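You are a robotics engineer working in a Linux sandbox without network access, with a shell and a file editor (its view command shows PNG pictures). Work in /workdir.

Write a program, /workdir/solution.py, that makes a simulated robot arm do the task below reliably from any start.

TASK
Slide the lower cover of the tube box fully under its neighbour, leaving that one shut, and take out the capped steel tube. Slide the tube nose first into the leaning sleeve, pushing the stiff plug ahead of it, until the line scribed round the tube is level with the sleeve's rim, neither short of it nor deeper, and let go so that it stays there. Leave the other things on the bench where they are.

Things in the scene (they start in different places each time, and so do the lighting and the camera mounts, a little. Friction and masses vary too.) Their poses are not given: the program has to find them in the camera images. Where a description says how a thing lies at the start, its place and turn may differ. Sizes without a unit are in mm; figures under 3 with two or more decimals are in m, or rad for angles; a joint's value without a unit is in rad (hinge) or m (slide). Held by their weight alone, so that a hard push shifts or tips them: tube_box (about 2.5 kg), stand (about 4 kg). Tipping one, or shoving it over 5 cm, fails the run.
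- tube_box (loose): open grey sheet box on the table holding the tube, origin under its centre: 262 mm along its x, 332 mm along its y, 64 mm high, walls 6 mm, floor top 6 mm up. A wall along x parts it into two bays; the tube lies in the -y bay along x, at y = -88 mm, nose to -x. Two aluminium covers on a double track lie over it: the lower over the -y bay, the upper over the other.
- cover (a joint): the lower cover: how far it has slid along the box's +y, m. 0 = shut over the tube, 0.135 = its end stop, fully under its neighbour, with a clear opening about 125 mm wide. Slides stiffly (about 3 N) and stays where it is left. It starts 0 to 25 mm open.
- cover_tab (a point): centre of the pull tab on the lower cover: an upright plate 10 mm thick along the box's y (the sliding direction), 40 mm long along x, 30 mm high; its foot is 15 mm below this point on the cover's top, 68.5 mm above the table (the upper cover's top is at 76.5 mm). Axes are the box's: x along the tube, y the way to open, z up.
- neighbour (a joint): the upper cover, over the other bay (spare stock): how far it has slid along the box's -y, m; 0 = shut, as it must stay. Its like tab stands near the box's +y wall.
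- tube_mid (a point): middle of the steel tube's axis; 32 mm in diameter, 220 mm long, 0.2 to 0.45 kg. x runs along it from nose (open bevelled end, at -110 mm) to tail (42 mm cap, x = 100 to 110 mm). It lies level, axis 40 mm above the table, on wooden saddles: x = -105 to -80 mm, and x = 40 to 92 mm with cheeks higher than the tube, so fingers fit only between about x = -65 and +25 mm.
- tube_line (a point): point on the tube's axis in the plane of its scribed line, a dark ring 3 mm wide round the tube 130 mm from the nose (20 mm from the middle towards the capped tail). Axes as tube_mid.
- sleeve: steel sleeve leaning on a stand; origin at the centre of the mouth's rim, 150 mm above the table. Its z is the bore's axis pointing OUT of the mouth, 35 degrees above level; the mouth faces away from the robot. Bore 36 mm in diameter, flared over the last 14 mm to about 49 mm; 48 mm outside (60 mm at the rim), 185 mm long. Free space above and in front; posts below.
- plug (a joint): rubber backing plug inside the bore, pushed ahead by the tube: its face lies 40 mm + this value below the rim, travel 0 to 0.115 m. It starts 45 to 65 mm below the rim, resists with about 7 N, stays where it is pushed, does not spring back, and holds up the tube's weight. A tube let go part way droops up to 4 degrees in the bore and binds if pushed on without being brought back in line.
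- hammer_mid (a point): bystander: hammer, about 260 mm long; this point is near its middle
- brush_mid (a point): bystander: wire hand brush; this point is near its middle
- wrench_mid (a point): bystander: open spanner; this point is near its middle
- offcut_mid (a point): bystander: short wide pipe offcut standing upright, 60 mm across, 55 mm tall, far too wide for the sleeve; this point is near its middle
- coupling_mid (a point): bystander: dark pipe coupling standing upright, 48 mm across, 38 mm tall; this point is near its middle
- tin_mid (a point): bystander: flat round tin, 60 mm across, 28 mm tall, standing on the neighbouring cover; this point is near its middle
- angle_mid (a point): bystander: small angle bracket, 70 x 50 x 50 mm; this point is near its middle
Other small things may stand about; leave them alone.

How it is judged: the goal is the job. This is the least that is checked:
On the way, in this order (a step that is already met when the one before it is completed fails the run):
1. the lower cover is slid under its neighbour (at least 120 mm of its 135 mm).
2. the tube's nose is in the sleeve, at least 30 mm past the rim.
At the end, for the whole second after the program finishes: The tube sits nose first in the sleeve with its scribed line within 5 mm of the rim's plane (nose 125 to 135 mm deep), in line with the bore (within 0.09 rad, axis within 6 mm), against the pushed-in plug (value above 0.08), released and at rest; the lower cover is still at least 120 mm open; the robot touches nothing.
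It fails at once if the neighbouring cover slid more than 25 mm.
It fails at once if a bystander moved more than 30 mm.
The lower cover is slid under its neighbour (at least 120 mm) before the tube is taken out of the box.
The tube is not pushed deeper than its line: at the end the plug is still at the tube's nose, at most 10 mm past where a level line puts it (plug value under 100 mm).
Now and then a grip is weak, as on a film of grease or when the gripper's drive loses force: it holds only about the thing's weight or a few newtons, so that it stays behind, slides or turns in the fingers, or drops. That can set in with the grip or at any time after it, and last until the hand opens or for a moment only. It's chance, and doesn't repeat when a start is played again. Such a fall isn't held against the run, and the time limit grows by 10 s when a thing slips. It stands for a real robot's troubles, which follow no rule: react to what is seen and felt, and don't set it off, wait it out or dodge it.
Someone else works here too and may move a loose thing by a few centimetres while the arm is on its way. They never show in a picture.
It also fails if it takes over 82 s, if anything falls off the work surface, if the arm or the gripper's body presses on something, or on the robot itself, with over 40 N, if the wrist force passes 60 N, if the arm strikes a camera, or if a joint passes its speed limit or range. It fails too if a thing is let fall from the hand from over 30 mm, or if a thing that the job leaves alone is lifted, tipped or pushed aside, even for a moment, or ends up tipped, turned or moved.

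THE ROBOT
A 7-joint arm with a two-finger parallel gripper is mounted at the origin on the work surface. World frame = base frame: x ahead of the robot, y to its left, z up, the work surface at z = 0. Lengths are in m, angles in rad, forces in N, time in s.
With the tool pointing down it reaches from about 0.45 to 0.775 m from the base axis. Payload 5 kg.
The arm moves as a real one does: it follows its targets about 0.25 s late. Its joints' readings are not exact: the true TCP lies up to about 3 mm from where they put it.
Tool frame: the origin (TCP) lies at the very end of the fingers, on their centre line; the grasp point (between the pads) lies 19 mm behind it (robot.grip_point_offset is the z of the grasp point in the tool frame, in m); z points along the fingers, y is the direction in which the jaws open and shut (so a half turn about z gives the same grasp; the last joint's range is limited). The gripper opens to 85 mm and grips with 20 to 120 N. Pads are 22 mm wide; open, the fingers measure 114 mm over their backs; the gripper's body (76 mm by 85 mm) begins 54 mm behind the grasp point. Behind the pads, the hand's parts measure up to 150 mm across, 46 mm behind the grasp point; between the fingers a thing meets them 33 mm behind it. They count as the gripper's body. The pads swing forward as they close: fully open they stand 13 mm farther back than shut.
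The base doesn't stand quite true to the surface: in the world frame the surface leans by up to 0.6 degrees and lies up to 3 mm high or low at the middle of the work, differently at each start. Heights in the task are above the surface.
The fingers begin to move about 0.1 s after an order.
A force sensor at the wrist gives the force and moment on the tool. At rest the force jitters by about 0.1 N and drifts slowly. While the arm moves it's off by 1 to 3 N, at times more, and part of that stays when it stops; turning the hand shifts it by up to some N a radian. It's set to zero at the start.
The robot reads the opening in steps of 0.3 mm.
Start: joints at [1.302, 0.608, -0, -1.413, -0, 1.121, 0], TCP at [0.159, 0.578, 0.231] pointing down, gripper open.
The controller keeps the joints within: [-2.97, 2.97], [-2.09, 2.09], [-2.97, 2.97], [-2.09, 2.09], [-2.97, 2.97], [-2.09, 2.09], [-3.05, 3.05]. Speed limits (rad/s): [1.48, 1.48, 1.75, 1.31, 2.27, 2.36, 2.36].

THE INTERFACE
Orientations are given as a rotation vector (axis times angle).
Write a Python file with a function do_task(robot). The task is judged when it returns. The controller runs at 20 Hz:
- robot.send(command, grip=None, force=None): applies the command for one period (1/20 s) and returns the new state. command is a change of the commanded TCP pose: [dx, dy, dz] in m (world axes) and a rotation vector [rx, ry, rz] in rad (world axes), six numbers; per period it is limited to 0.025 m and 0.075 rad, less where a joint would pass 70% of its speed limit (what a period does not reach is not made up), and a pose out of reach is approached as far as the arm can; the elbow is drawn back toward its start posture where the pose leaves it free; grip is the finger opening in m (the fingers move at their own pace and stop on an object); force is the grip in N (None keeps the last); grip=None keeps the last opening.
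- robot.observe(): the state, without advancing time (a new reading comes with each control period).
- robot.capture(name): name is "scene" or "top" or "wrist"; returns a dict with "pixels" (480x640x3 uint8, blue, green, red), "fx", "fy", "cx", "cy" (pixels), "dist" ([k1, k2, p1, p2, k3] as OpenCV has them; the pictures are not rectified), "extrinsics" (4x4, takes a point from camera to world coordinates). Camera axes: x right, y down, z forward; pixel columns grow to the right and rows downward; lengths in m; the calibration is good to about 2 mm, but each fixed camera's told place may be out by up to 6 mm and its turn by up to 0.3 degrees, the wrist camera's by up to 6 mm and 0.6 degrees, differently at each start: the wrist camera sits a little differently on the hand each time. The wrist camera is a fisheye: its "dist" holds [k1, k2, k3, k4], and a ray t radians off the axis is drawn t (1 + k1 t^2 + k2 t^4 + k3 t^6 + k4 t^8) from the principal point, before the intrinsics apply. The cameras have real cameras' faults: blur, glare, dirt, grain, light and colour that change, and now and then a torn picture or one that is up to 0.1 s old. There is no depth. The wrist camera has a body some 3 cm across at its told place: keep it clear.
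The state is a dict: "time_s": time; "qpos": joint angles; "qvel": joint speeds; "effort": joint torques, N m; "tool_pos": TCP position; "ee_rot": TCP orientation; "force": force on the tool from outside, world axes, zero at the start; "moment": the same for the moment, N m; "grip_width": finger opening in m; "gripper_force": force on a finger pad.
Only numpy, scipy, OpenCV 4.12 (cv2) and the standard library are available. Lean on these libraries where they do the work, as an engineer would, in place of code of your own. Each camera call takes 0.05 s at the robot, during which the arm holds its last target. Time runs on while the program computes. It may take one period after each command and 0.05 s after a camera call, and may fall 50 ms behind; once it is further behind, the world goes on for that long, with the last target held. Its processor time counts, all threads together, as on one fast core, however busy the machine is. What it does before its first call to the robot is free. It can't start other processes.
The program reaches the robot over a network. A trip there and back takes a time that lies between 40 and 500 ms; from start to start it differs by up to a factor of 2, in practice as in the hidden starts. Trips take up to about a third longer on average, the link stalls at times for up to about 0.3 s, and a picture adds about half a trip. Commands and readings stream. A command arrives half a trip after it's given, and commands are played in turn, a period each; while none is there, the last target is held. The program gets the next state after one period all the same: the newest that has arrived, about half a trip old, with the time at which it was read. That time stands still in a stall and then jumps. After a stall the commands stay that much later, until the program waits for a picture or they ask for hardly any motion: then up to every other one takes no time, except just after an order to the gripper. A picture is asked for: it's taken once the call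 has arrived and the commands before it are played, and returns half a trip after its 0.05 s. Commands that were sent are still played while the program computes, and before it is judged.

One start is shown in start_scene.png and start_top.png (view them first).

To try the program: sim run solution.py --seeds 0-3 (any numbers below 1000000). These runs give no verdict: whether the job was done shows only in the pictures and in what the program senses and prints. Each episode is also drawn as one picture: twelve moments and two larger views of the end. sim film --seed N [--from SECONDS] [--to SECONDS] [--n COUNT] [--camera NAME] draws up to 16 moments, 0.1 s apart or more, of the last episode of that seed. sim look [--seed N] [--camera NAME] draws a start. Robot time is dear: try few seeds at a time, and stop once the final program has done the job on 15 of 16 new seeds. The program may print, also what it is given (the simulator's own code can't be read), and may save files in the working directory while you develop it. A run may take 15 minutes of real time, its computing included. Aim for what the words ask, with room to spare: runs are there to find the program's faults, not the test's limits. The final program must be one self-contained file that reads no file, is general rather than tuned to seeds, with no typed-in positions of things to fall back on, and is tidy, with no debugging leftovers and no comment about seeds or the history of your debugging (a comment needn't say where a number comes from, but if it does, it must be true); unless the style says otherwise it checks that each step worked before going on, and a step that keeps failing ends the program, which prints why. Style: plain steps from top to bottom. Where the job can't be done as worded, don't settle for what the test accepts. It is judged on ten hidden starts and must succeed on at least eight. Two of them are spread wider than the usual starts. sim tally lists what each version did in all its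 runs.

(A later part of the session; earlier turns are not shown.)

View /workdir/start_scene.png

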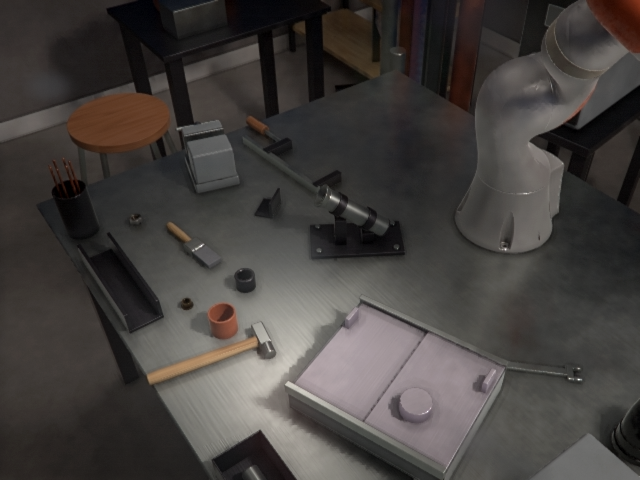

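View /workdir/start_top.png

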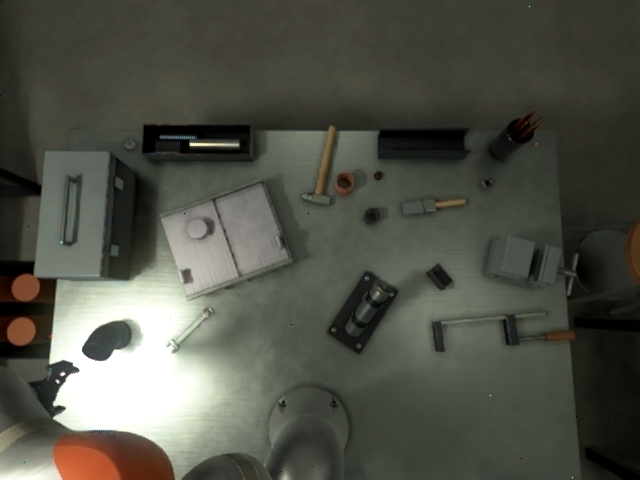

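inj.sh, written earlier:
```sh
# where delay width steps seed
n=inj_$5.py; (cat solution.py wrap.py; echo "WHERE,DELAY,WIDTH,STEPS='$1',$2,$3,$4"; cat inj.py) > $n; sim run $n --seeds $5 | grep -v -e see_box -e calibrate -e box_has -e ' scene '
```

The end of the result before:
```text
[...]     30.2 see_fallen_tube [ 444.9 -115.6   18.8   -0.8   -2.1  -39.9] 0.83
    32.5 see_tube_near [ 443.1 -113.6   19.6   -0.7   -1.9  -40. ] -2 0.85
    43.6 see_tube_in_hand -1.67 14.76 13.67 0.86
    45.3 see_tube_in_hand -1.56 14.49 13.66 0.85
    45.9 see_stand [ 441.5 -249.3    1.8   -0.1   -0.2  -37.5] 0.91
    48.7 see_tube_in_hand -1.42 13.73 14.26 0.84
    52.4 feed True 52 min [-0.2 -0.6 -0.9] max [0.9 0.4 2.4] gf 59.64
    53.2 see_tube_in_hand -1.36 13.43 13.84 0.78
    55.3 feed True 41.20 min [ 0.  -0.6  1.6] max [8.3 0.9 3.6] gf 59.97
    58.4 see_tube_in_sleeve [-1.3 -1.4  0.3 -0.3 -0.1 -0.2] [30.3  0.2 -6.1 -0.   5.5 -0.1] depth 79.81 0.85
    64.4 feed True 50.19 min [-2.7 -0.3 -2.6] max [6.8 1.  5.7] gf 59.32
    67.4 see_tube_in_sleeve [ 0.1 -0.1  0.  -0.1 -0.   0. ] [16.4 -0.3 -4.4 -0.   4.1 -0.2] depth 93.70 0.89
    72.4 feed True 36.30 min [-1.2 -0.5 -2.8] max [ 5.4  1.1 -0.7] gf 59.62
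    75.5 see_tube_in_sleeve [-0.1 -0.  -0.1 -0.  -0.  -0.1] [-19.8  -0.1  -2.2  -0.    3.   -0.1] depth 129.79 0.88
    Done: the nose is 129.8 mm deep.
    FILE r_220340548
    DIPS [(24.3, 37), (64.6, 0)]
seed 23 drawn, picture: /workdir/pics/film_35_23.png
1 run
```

```bash
cd /workdir; cat > pb.py <<'E'
_h = hover_at_mouth; _once = []
def hover_at_mouth(*a):
    r = _h(*a)
    if not _once: _once.append(1); raise Slipped('test')
    return r
E
cat solution.py wrap.py pb.py > dev.py; sim run dev.py --seeds 25 | grep -v -e see_box -e box_has -e survey -e scene| cut -c1-150;  bash inj.sh feed 3.5 0.033 35 26 | cut -c1-150; sed -n '1,/^# -* the arm/p' solution.py
```

```text
seed 25: ran (70.88 s, 5.82 s of it while the program computed)
  peaks (forces smoothed over 0.04 s; joint_speed as a share of its limit): {'wrist_N': 11.12, 'joint_speed': 0.6}
  printed:
    5.0 calibrate [3.3 3.1 1.6] 0.80
    15.0 see_open_box [481.6 157.5  -1.8   0.6  -0.3  20.7] 135.59 0.81
    15.4 see_tube_on_saddles [-3.6  0.6  1.4  0.   0.1  0. ] 0.75
    20.6 see_tube_in_hand 5.11 24.29 13.95 0.85
    23.6 see_tube_in_hand 5.16 24.05 14.21 0.82
    24.3 see_stand [ 584.3 -279.9   -1.7   -0.1   -0.1  -22.6] 0.86
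    27.2 see_tube_in_hand 5.40 23.76 14.48 0.78
    Taking the tube again: test.
    37.5 put_back None
    37.9 see_tube_on_saddles [0.2 0.2 1.3 0.  0.1 0. ] 0.81
    43.2 see_tube_in_hand 5.10 24.32 13.99 0.85
    46.2 see_tube_in_hand 5.11 24.10 14.23 0.83
    46.9 see_stand [ 584.4 -279.9   -1.6   -0.1   -0.1  -22.6] 0.86
    49.8 see_tube_in_hand 5.38 23.81 14.55 0.78
    53.4 feed True 52 min [-0.5 -0.7 -1. ] max [0.5 0.4 1.1] gf 59.45
    54.5 see_tube_in_hand 5.38 23.47 14.50 0.78
    57.0 feed True 48.11 min [-0.3 -0.4  0.8] max [13.2  0.7  3.8] gf 60.10
    60.2 see_tube_in_sleeve [-1.2 -0.4 -0.2 -0.2  0.1  0.1] [24.6 -0.  -5.  -0.   4.8 -0.2] depth 85.51 0.89
    66.0 feed True 44.49 min [-1.9 -0.5 -2.3] max [10.5  0.9  0.7] gf 59.77
    69.5 see_tube_in_sleeve [ 0.2  0.   0.5 -0.1  0.   0. ] [-19.6   0.1  -2.   -0.    2.7  -0. ] depth 129.64 0.85
    Done: the nose is 129.6 mm deep.
    FILE r_220454753
    DIPS [(35.6, 10), (57.3, 38)]
seed 25 drawn, picture: /workdir/pics/film_36_25.png
1 run
seed 26: ran (46.83 s, 4.34 s of it while the program computed)
  peaks (forces smoothed over 0.04 s; joint_speed as a share of its limit): {'wrist_N': 16.19, 'joint_speed': 0.47}
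  printed:
    1.5 survey [484. 264.   0.   0.   0.   0.] [ 454. -126.    0.    0.    0.  -35.]
    13.4 see_open_box [477.6 255.8  -4.    0.1   0.3  -0.3] 134.78 0.83
    13.8 see_tube_on_saddles [-0.8  0.3 -0.3  0.  -0.2  0. ] 0.72
    18.9 see_tube_in_hand 4.18 24.59 14.15 0.78
    21.5 see_tube_in_hand 4.19 24.53 14.24 0.86
    22.0 see_stand [ 458.8 -126.8   -3.6   -0.     0.   -33.6] 0.86
    24.8 see_tube_in_hand 4.34 24.30 14.59 0.73
    28.4 feed True 52 min [-0.8 -0.8 -1.1] max [0.5 0.3 0.3] gf 59.47
    29.4 see_tube_in_hand 4.35 24.12 14.56 0.67
    29.6 INJECT [ 511.7 -161.8  174.5]
    31.9 feed True 47.11 min [-0.4 -0.5 -0. ] max [8.  6.6 7.9] gf 60.52
    35.1 see_tube_in_sleeve [-0.5  0.1  0.9 -0.1 -0.   0.2] [ 59.2  -0.3 -13.8  -0.    6.2  -0.1] depth 50.87 0.71
    42.4 feed True 79.13 min [ 0.5 -1.8 -3.3] max [10.9  0.1 12.2] gf 61.38
    45.5 see_tube_in_sleeve [-0.1 -0.  -0.4 -0.   0.   0.1] [-22.6   0.2  -2.4  -0.    3.7  -0.4] depth 132.62 0.74
    Done: the nose is 132.6 mm deep.
    FILE r_220538318
    DIPS [(32.1, 19)]
seed 26 drawn, picture: /workdir/pics/film_37_26.png
1 run
"""Open the tube box, take out the tube and seat it in the sleeve up to its line.

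Things are located by fitting models of their edges to pictures: first roughly
in the two fixed cameras, then closely in the wrist camera, which is calibrated
on the finger pads. The fingers can only take the tube ahead of its line, so it
goes in part way, is let go, and is gripped again near the cap for the rest.

Poses are 4x4 matrices in metres. Plain lengths are in millimetres.
"""
import copy
import itertools

import cv2
import numpy as np
from numpy.linalg import inv, norm
from scipy.spatial.transform import Rotation as Rot

cv2.setNumThreads(1)
MM = 1e-3
DEG = np.pi / 180


# ---------------------------------------------------------------- frames

def frame(pos=(0, 0, 0), rotvec=(0, 0, 0)):
    T = np.eye(4)
    T[:3, :3] = cv2.Rodrigues(np.array(rotvec, float))[0]
    T[:3, 3] = pos
    return T


def shift(x=0, y=0, z=0):
    """A translation given in millimetres."""
    return frame(np.array([x, y, z]) * MM)


def turn(axis, angle):
    return frame(rotvec=np.eye(3)["xyz".index(axis)] * angle)


def apply(T, points):
    return np.asarray(points) @ T[:3, :3].T + T[:3, 3]


def rotvec_of(T):
    return Rot.from_matrix(T[:3, :3]).as_rotvec()


def yaw_of(T):
    return np.arctan2(T[1, 0], T[0, 0])



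def nudge(x):
    """The frame for a shift x[:3] in mm and a turn x[3:6] in degrees."""
    return frame(x[:3] * MM, x[3:6] * DEG)


def gap(A, B):
    """How far apart two poses are: (mm, degrees)."""
    return norm((A - B)[:3, 3]) / MM, norm(rotvec_of(A @ inv(B))) / DEG


def on_table(T):
    return frame((*T[:2, 3], 0), (0, 0, yaw_of(T)))


def upright(tube):
    """The same tube axis, with y level."""
    return frame(tube[:3, 3], (0, 0, yaw_of(tube))) @ turn("y", -np.arcsin(tube[2, 0]))


# ---------------------------------------------------------------- dimensions

TAB_X, TAB_Y, COVER_EDGE_Y = -70.5, -151.5, -164.5  # in the box's frame, cover shut
COVER_TRAVEL = 135
TUBE_IN_BOX = shift(0, -88, 40)
SLEEVE = shift(z=150) @ turn("y", -35 * DEG)  # rim in the stand's frame, x out of the mouth
NOSE = 110          # from the tube's middle
LINE_DEPTH = 130    # of the nose when the line is level with the rim
FINGER_BACK = 15    # from the TCP to the back of a shut finger
RIM_CLEAR = 27      # from the rim to the middle of the pads, at the closest
GRIP_FORCE = 60     # N


def hand_on(T, lean, past=0):
    """The tool pose that points down on frame T with the jaws along its y,
    leaning `lean` degrees to its +x, with the TCP `past` mm beyond it."""
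    return T @ turn("y", lean * DEG) @ turn("x", np.pi) @ shift(z=past)


def grip_at(place, lean, past):
    """The tube's pose in the tool frame for a grip at `place` along it."""
    return inv(hand_on(shift(place), lean, past))


def grip_of(held):
    """The reverse of grip_at: (place, lean, past)."""
    hand = inv(held)
    tip, pointing = hand[:3, 3] / MM, hand[:3, 2]
    past = tip[2] / pointing[2]
    return tip[0] - pointing[0] * past, np.arctan2(-pointing[0], -pointing[2]) / DEG, past


BOX_ROLL = turn("x", 8 * DEG)  # keeps the knuckles clear of the open cover's edge
TAIL_GRIP = grip_at(58, 25, 16)


# ---------------------------------------------------------------- edge models
# An edge model is an array with one row per sample: point (3), tangent (3),
# polarity and weight. Polarity +1 means brighter on the left of the tangent as
# the camera sees it, -1 darker, 0 either. Weight 0 means hidden. Models are
# written in millimetres and returned in metres.

def rows(points, tangents, polarity, weight):
    n = len(points)
    return np.column_stack([points * MM, np.broadcast_to(tangents, (n, 3)),
                            np.broadcast_to(polarity, n), np.broadcast_to(weight, n)])


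def line(a, b, n, polarity=0, weight=1.0):
    a, b = np.array(a, float), np.array(b, float)
    along = (np.arange(n)[:, None] + 0.5) / n
    return rows(a + along * (b - a), (b - a) / norm(b - a), polarity, weight)


def ring(eye, x, radius, n, polarity=0, face=0):
    """A circle round the x axis: the part on the eye's side, or all of it if
    it bounds a face (looking along face * x) that the eye can see."""
    a = (np.arange(n) + 0.5) * 2 * np.pi / n
    out = np.column_stack([0 * a, np.cos(a), np.sin(a)])
    points = out * radius + [x, 0, 0]
    sight = eye / MM - points
    seen = (out * sight).sum(1) > 0.15 * norm(sight, axis=1)
    seen |= face * sight[:, 0] > 0
    return rows(points, np.cross([1, 0, 0], out), polarity, seen)


def flanks(eye, x0, x1, radius, n):
    """The two outlines of a cylinder round the x axis."""
    middle = np.arctan2(eye[2], eye[1])
    half = np.arccos(min(radius * MM / np.hypot(eye[1], eye[2]), 1))
    sides = [radius * np.array([np.cos(a), np.sin(a)]) for a in (middle - half, middle + half)]
    return np.vstack([line((x0, *s), (x1, *s), n) for s in sides])


def placed(T, edges):
    return np.column_stack([apply(T, edges[:, :3]), edges[:, 3:6] @ T[:3, :3].T, edges[:, 6:]])


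def rod(T, a, b, radius):
    """A rod from a to b (mm, in frame T) as a row of balls: centre and radius."""
    centres = np.linspace(a, b, int(1.5 * norm(np.subtract(b, a)) / radius) + 2)
    return np.column_stack([apply(T, centres * MM), np.full(len(centres), radius * MM)])


def in_sight(points, eye, balls):
    """Which points the eye sees past the balls."""
    sight, centres = points - eye, balls[:, :3] - eye
    reach = norm(sight, axis=1, keepdims=True)
    foot = sight / reach @ centres.T
    along = np.clip(foot, 0, reach)
    return ((centres ** 2).sum(1) - 2 * along * foot + along ** 2 > balls[:, 3] ** 2).all(1)


def pad_setback(opening):
    """How far the fingertips stand behind the TCP at this opening, both in mm."""
    return 57.2 - np.sqrt(57.5 ** 2 - (opening / 2 - 5.7) ** 2)


def finger_balls(hand, opening):
    y, tip = opening / 2 + 7, -pad_setback(opening)
    rods = [((0, y, tip - 3), (0, y, tip - 40), 15), ((12, y, tip - 47), (15, 13, -95), 13),
            ((8, y, tip - 47), (8, y + 18, tip - 47), 13), ((8, y + 18, tip - 47), (8, 65, -90), 15)]
    return np.vstack([rod(hand, np.multiply(a, (1, s, 1)), np.multiply(b, (1, s, 1)), radius)
                      for a, b, radius in rods for s in (1, -1)])


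def pad_edges(opening):
    """The finger pads in the tool frame, as the wrist camera sees them."""
    y, tip = opening / 2 - 0.2, -pad_setback(opening) - 1.1
    return np.vstack([edge for s in (1, -1) for edge in (
        line((-11, s * y, tip - 3), (-11, s * y, tip - 22), 6, s),
        line((-8, s * y, tip), (8, s * y, tip), 8, s),
        line((11, s * (y + 1.7), tip - 3), (11, s * (y + 1.7), tip - 30), 8, s),
        line((11, s * (y + 7), tip - 14), (11, s * (y + 7), tip - 28), 4, -s),
        line((11, s * (y + 2.5), tip - 2.3), (11, s * (y + 5.5), tip - 2.3), 3),
        line((11, s * (y + 2.5), tip - 36.6), (11, s * (y + 5.5), tip - 36.6), 3, s))])


def tab_edges(y, z):
    return np.vstack([edge for s in (1, -1) for edge in (
        line((TAB_X - 20, y + 5 * s, z), (TAB_X + 20, y + 5 * s, z), 5),
        line((TAB_X + 20 * s, y - 5, z), (TAB_X + 20 * s, y + 5, z), 2))])


def box_edges(eye):
    """The box's rails and walls and the upper cover."""
    rails = [edge for s in (1, -1) for edge in (
        line((s * 139, -167, 81), (s * 139, 167, 81), 16),
        line((s * 128, -167, 81), (s * 128, 167, 81), 16),
        line((s * 128, -167, 81), (s * 139, -167, 81), 2),
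        line((s * 128, 167, 81), (s * 139, 167, 81), 2))]
    return np.vstack(rails + [
        line((-120, 0, 76.5), (120, 0, 76.5), 20, 1, 1.5),
        line((-40, 164, 76.5), (120, 164, 76.5), 12),
        line((-120, -166, 64), (120, -166, 64), 16),
        line((-120, -166, 0), (120, -166, 0), 10, 0, eye[1] < -0.2),
        line((131, -160, 0), (131, 160, 0), 12, 0, eye[0] > 0.2)])


def cover_edges(slid):
    """The lower cover's free edge and its tab, slid open by so many mm."""
    y = COVER_EDGE_Y + slid
    return np.vstack([line((-40, y, 68.5), (120, y, 68.5), 16, 1), tab_edges(TAB_Y + slid, 98.5)])


def plate_edges(eye):
    """The stand's dark base plate and its bolts. The stand's frame lies on
    the table under the mouth, with x the way the mouth faces."""
    corners = np.array([(-199.5, -59.7), (29.5, -59.7), (29.5, 59.7), (-199.5, 59.7)])
    edges = []
    for a, b in zip(corners, np.roll(corners, -1, axis=0)):
        near = np.dot([b[1] - a[1], a[0] - b[0]], eye[:2] / MM - a) > 0
        z = 0 if near else 12
        edges.append(line((*a, z), (*b, z), round(norm(b - a) / 14), -1, 0.5 if near else 1))
    edges += [placed(shift(x, y, 18) @ turn("y", -90 * DEG), ring(np.array([1, 0, 0]), 0, 6.5, 8, 1, 1))
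              for x in (-180, 10) for y in (-45, 45)]
    return np.vstack(edges)


def stand_edges(eye):
    plate = plate_edges(eye)
    plate[:, 7] *= in_sight(plate[:, :3], eye, rod(SLEEVE, (0, 0, 0), (-175, 0, 0), 33))
    eye = apply(inv(SLEEVE), eye)
    body = np.vstack([ring(eye, -39.5, 24, 24, 1), ring(eye, -60, 26.7, 24, -1),
                      ring(eye, -124.5, 24, 24, 1), ring(eye, -145, 26.7, 24, -1), ring(eye, -185, 24, 24),
                      flanks(eye, -18, -38, 24, 3), flanks(eye, -68, -122, 24, 6), flanks(eye, -155, -180, 24, 3)])
    body[:, 7] *= in_sight(body[:, :3], eye, np.array([[0, 0, 0, 0.027]]))
    return np.vstack([plate, placed(SLEEVE, np.vstack([ring(eye, 0, 29.2, 32, 0, 1), body]))])


def tube_marks(eye):
    """The edges across the tube: scribed line, cap and nose."""
    return np.vstack([ring(eye, 18.3, 16, 44, -1), ring(eye, 21.7, 16, 44, 1),
                      ring(eye, 100.7, 20.8, 32, 0, -1), ring(eye, 109.5, 20.8, 32, 0, 1),
                      ring(eye, -108, 15, 16, 0, -1)])


def tube_edges(eye):
    return np.vstack([tube_marks(eye), flanks(eye, -105, 95, 16, 22), flanks(eye, 101, 109, 20.8, 2)])


# ---------------------------------------------------------------- pictures

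class View:
    """One picture with its camera, and the balls that block its sight."""

    def __init__(self, shot, pose, balls=np.zeros((0, 4)), hand=None):
        self.shot, self.pose, self.balls, self.hand = shot, pose, balls, hand
        self.eye = pose[:3, 3]
        self.fisheye = len(shot["dist"]) == 4
        grey = cv2.cvtColor(shot["pixels"], cv2.COLOR_BGR2GRAY)
        median = cv2.medianBlur(grey, 3)
        grey = np.where(cv2.absdiff(grey, median) > 70, median, grey)
        self.image = cv2.GaussianBlur(grey.astype(np.float32) + 25, (0, 0), 0.7)

    def past(self, balls):
        """The same picture with more things in the way."""
        view = copy.copy(self)
        view.balls = np.vstack([self.balls, balls])
        return view

    def project(self, points):
        c = (points - self.eye) @ self.pose[:3, :3]
        k = self.shot["dist"]
        r = np.hypot(c[..., 0], c[..., 1]) + 1e-12
        if self.fisheye:
            t = np.arctan2(r, c[..., 2])
            bent = t * np.polyval([*k[::-1], 1], t * t)
        else:
            t = r / np.maximum(c[..., 2], 1e-3)
            bent = t * np.polyval([k[4], k[1], k[0], 1], t * t)
        return (c[..., :2] * (bent / r)[..., None] * [self.shot["fx"], self.shot["fy"]]
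                + [self.shot["cx"], self.shot["cy"]])

    def sample(self, pixels):
        return cv2.remap(self.image, pixels.astype(np.float32), None, cv2.INTER_CUBIC,
                         borderMode=cv2.BORDER_REPLICATE)

    def visible(self, edges):
        """Weights of world-frame samples, zero where this view cannot see them."""
        u, v = self.project(edges[:, :3]).T
        last_row = 350 if self.fisheye else 472  # the gripper's body fills the rest
        inside = (u > 8) & (u < 632) & (v > 8) & (v < last_row)
        return edges[:, 7] * inside * in_sight(edges[:, :3], self.eye, self.balls)

    def match(self, edges, spread):
        """For each sample, the best image edge across it within about `spread`
        pixels: its place, the unit normal, and its strength from 0 to 1."""
        at = self.project(edges[:, :3])
        along = self.project(edges[:, :3] + edges[:, 3:6] * MM) - at
        along /= norm(along, axis=1, keepdims=True) + 1e-12
        left = along[:, ::-1] * [1, -1]
        steps = np.arange(-round(5 * spread) - 2, round(5 * spread) + 3) * 0.5
        across = at[:, None] + steps[:, None] * left[:, None]
        profile = np.mean([self.sample(across + k * along[:, None]) for k in (-1.5, 0, 1.5)], axis=0)
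        slope = np.gradient(profile, 0.5, axis=1) / profile.mean(1, keepdims=True)
        polarity = edges[:, 6:7]
        slope = np.where(polarity == 0, abs(slope), np.maximum(slope * polarity, 0))
        before, here, after = slope[:, :-2], slope[:, 1:-1], slope[:, 2:]
        strength = here ** 2 / (here ** 2 + 0.02 ** 2) * (here >= before) * (here > after)
        offset = steps[1:-1] + 0.25 * (before - after) / np.minimum(before - 2 * here + after, -1e-9)
        merit = strength * here ** 0.5 * np.exp(-0.5 * (steps[1:-1] / spread) ** 2)
        best = np.arange(len(at)), merit.argmax(1)
        strength = strength[best]
        return at + np.where(strength > 0, offset[best], 0)[:, None] * left, left, strength


def fit(views, edges_of, prior, spreads=(5, 3, 2, 1.5, 1, 1)):
    """Fit parameters x, each zero at first with standard deviation `prior`, so
    that the world-frame samples edges_of(x, view) lie on the pictures' edges.
    Returns x and the share of the visible samples that found an edge there."""
    prior = np.array(prior, float)
    x = np.zeros(len(prior))
    for spread in spreads:
        A, b = [np.eye(len(x))], [-x / prior]
        for view in views:
            edges = edges_of(x, view)
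            target, normal, strength = view.match(edges, spread)

            def miss(e):
                return ((target - view.project(e[:, :3])) * normal).sum(1)

            r = miss(edges)
            J = np.column_stack([(r - miss(edges_of(x + d, view))) / 0.01 for d in np.diag(prior * 0.01)])
            w = np.sqrt(view.visible(edges) * strength / (1 + (r / (0.6 * spread)) ** 2)) / spread
            A.append(J * w[:, None])
            b.append(r * w)
        x = x + prior * np.linalg.lstsq(np.vstack(A), np.concatenate(b), rcond=None)[0]
    return x, support(views, lambda view: edges_of(x, view))


def support(views, edges_of, spread=1):
    """The share of the visible samples edges_of(view) that lie on an image edge."""
    found = total = 0
    for view in views:
        edges = edges_of(view)
        target, _, strength = view.match(edges, spread)
        miss = norm(target - view.project(edges[:, :3]), axis=1)
        weight = view.visible(edges)
        found += (weight * strength * np.exp(-0.5 * (miss / spread) ** 2)).sum()
        total += weight.sum()
    return found / max(total, 20)


def search(views, model, centre, half_size, yaws, step, count=1):
    """Slide and turn an edge model over the table, within half_size (x, y) of
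    the frame `centre`, and return the `count` best distinct poses."""
    nx, ny = (2 * np.ceil(np.array(half_size) / step) + 1).astype(int)
    corner = centre[:2, 3] - step * np.array([nx // 2, ny // 2])
    score = np.zeros((len(yaws), ny, nx), np.float32)
    pitch = step / 2
    for view in views:
        # Redraw the picture as a plan of the table's plane, where moving a
        # model point only shifts and scales its place.
        def to_plan(p):
            scale = view.eye[2] / (view.eye[2] - p[:, 2:3])
            return view.eye[:2] + (p[:, :2] - view.eye[:2]) * scale, scale[:, 0]

        samples = []
        for k, yaw in enumerate(yaws):
            T = centre @ turn("z", yaw)
            edges = placed(T, model(apply(inv(T), view.eye)))
            edges[:, 7] = view.visible(edges)
            edges = edges[edges[:, 7] > 0]
            at, scale = to_plan(edges[:, :3])
            along = to_plan(edges[:, :3] + edges[:, 3:6] * MM)[0] - at
            left = np.arctan2(along[:, 0], -along[:, 1]) + np.pi * (edges[:, 6] < 0)
            sector = np.round(left / (np.pi / 8)).astype(int)
            kind = np.where(edges[:, 6] == 0, 16 + sector % 8, sector % 16)
            samples.append(np.column_stack([at + scale[:, None] * (corner - centre[:2, 3]),
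                                            scale * step, kind, edges[:, 7], np.full(len(at), k)]))
        samples = np.vstack(samples)
        if not len(samples):
            continue
        low = samples[:, :2].min(0)
        high = (samples[:, :2] + samples[:, 2:3] * [nx, ny]).max(0)
        X, Y = np.meshgrid(np.arange(low[0], high[0], pitch), np.arange(low[1], high[1], pitch))
        plan = cv2.GaussianBlur(view.sample(view.project(np.dstack([X, Y, 0 * X]))), (0, 0), 0.6)
        gy, gx = np.gradient(plan) / cv2.blur(plan, (5, 5))
        response = []
        for a in np.arange(16) * np.pi / 8:
            c, s = float(np.cos(a)), float(np.sin(a))
            g = np.maximum(c * gx + s * gy - abs(c * gy - s * gx), 0)
            g = cv2.dilate(g / (g + 0.05), np.ones((3, 3)))
            response.append(g - 0.5 * cv2.blur(g, (11, 11)))
        response += [np.maximum(response[i], response[i + 8]) for i in range(8)]
        for x, y, stride, kind, weight, k in samples:
            warp = np.array([[stride, 0, x - low[0]], [0, stride, y - low[1]]]) / pitch
            score[int(k)] += np.float32(weight) * cv2.warpAffine(
                response[int(kind)], warp, (nx, ny), flags=cv2.INTER_NEAREST | cv2.WARP_INVERSE_MAP)
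    poses = []
    for _ in range(count):
        k, j, i = np.unravel_index(score.argmax(), score.shape)
        T = centre @ turn("z", yaws[k])
        T[:2, 3] = corner + step * np.array([i, j])
        poses.append(T)
        score[max(k - 2, 0):k + 3, max(j - 2, 0):j + 3, max(i - 2, 0):i + 3] = -np.inf
    return poses


def seen_at(T, model, view):
    return placed(T, model(apply(inv(T), view.eye)))


def refine(views, model, T, prior):
    x, quality = fit(views, lambda x, view: seen_at(T @ nudge(x), model, view), prior)
    return T @ nudge(x), quality


# ---------------------------------------------------------------- finding things

STANDING = (6, 6, 2.5, 0.3, 0.3, 2)  # how far a thing on the table may be from a rough pose
SURE = 0.52                          # least share of a model's edges for it to count as seen


def calibrate(shots, told, opening):
    """The wrist camera's true place on the hand, from where it sees the pads."""
    views = [View(shot, told) for shot in shots]
    pads = pad_edges(opening)

    def fit_from(start):
        def error(x):
            return told @ frame(rotvec=x[3:] * DEG) @ inv(told) @ shift(*x[:3]) @ start

        x, quality = fit(views, lambda x, view: placed(error(x), pads),
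                         (3, 3, 3, 0.2, 0.2, 0.35), (3, 2, 1.5, 1, 1))
        return inv(error(x)) @ told, quality

    offsets = [shift(*p) for p in itertools.product(np.arange(-7.5, 8, 2.5), repeat=3) if norm(p) < 10]
    offsets.sort(key=lambda T: -support(views, lambda _: placed(T, pads), 2.5))
    return max(map(fit_from, offsets[:6]), key=lambda found: found[1])


def relocate(view, model, last):
    """A thing on the table, which may have been moved some centimetres from `last`."""
    guesses = search([view], model, on_table(last), (0.07, 0.07), np.arange(-16, 17, 2) * DEG, 0.003, 3)
    guesses = [T @ shift(z=z) for T in guesses for z in (-4, 0, 4)]
    guesses.sort(key=lambda T: -support([view], lambda _: seen_at(T, model, view), 2))
    return max((refine([view], model, T, STANDING) for T in guesses[:3] + [last]), key=lambda found: found[1])


def see_box(view, box):
    return relocate(view, box_edges, box)


def box_has_moved(view, box):
    """Whether some other place fits the picture clearly better than `box` does."""
    there, quality = see_box(view, box)
    return gap(there, box)[0] > 13 and quality > refine([view], box_edges, box, np.divide(STANDING, 4))[1] + 0.04


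def see_open_box(view, box):
    """The box's pose and how far its lower cover has slid."""
    box, _ = see_box(view, box)
    slid = max(range(20, COVER_TRAVEL + 6, 2),
               key=lambda s: support([view], lambda _: placed(box, cover_edges(s)), 1.5))

    def edges(x, view):
        T = box @ nudge(x)
        return np.vstack([seen_at(T, box_edges, view), placed(T, cover_edges(slid + x[6]))])

    x, quality = fit([view], edges, (*STANDING, 3), (2, 1.5, 1, 1))
    return (box @ nudge(x), slid + x[6]), quality


def see_stand(view, stand, tube):
    """The stand, seen past the tube."""
    return relocate(view.past(rod(tube, (-NOSE, 0, 0), (NOSE, 0, 0), 20)), stand_edges, stand)


def see_tube(view, guesses, prior, tries):
    """The best fit of the tube from the most promising guesses. Its long
    outlines fit almost anywhere along it, so only its marks prove the fit."""
    def marks(T, spread=1):
        return support([view], lambda _: seen_at(T, tube_marks, view), spread)

    guesses = sorted(guesses, key=lambda T: -marks(T, 3))[:tries]
    tube, _ = max((refine([view], tube_edges, T, prior) for T in guesses),
                  key=lambda found: found[1] + marks(found[0]))
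    return tube, marks(tube)


def see_tube_in_hand(view, held):
    """The tube's pose in the tool frame, where it was `held` unless it slipped."""
    prior = (4, 0.5, 3, 0.01, 2, 0.2)
    tube, quality = see_tube(view, [view.hand @ held @ shift(x) for x in (-3, 0, 3)], prior, 2)
    if quality < SURE + 0.1 or max(gap(tube, view.hand @ held)) > 3:
        slips = [view.hand @ grip_at(x, lean, 12)
                 for x in range(-40, 91, 5) for lean in range(0, 56, 5)]
        tube, quality = see_tube(view, [tube] + slips, prior, 6)
    return inv(view.hand) @ tube, quality


def see_tube_in_sleeve(view, stand, depth):
    """The stand and the tube that rests in its sleeve, about `depth` deep."""
    def resting(depth, droop):
        return stand @ SLEEVE @ shift(-14, 0, -2.5) @ turn("y", droop * DEG) @ shift(NOSE + 14 - depth)

    outside = rod(resting(depth, 3), (depth - NOSE + 10, 0, 0), (NOSE, 0, 0), 18)
    stand, stand_quality = relocate(view.past(outside), stand_edges, stand)
    guesses = [resting(d, droop) for d in range(30, 150, 2) for droop in (2, 5)]
    view = view.past(rod(stand @ SLEEVE, (-34, 0, 0), (-180, 0, 0), 29))
    tube, quality = see_tube(view, guesses, (3, 1.5, 1.2, 0.01, 1.5, 1), 4)
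    return (stand, tube), min(quality, stand_quality)


def see_tube_on_saddles(view, box):
    guesses = [box @ TUBE_IN_BOX @ shift(x) for x in range(-21, 22, 3)]
    return see_tube(view, guesses, (4, 2, 1.5, 0.01, 0.3, 0.5), 3)


def see_fallen_tube(view, middle):
    """The tube lying anywhere round `middle`: on the table, in the box or on its covers."""
    def outline(eye):
        return np.vstack([flanks(eye, -105, 95, 16, 16), tube_marks(eye)[::3]])

    found = []
    for height, count in ((18, 10), (40, 3), (92, 3)):
        for T in search([view], outline, middle @ shift(z=height), (0.27, 0.42),
                        np.arange(0, 360, 4) * DEG, 0.005, count):
            guesses = [T @ turn("z", flip) @ shift(x) for flip in (0, np.pi) for x in range(-16, 17, 4)]
            found.append(see_tube(view, guesses, (6, 6, 10, 0.01, 5, 3), 2))
    return max(found, key=lambda f: f[1] + support([view], lambda _: seen_at(f[0], outline, view)))


def see_tube_near(view, tube):
    """A fallen tube from close by, and the place along it with the plainest ground for the fingers."""
    guesses = [tube @ shift(x, y, z) for x in range(-12, 13, 3) for y in (-4, 0, 4) for z in (-10, 0, 10)]
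    tube, quality = see_tube(view, guesses, (4, 4, 6, 0.01, 3, 2), 6)
    tube = upright(tube)

    def clutter(place):
        x, y = np.meshgrid(place + np.arange(-18, 19), np.r_[-44:-22, 23:45])
        ground = np.log(view.sample(view.project(apply(tube, np.dstack([x, y, 0 * x]) * MM))))
        return ground.std(axis=1).mean() + 0.0006 * abs(place)

    return (tube, min(range(-14, 65, 6), key=clutter)), quality


def depth_in(stand, tube):
    """How far the nose is past the rim, judged at the scribed line."""
    return LINE_DEPTH - (inv(stand @ SLEEVE) @ tube @ shift(LINE_DEPTH - NOSE))[0, 3] / MM


# ---------------------------------------------------------------- the arm
```

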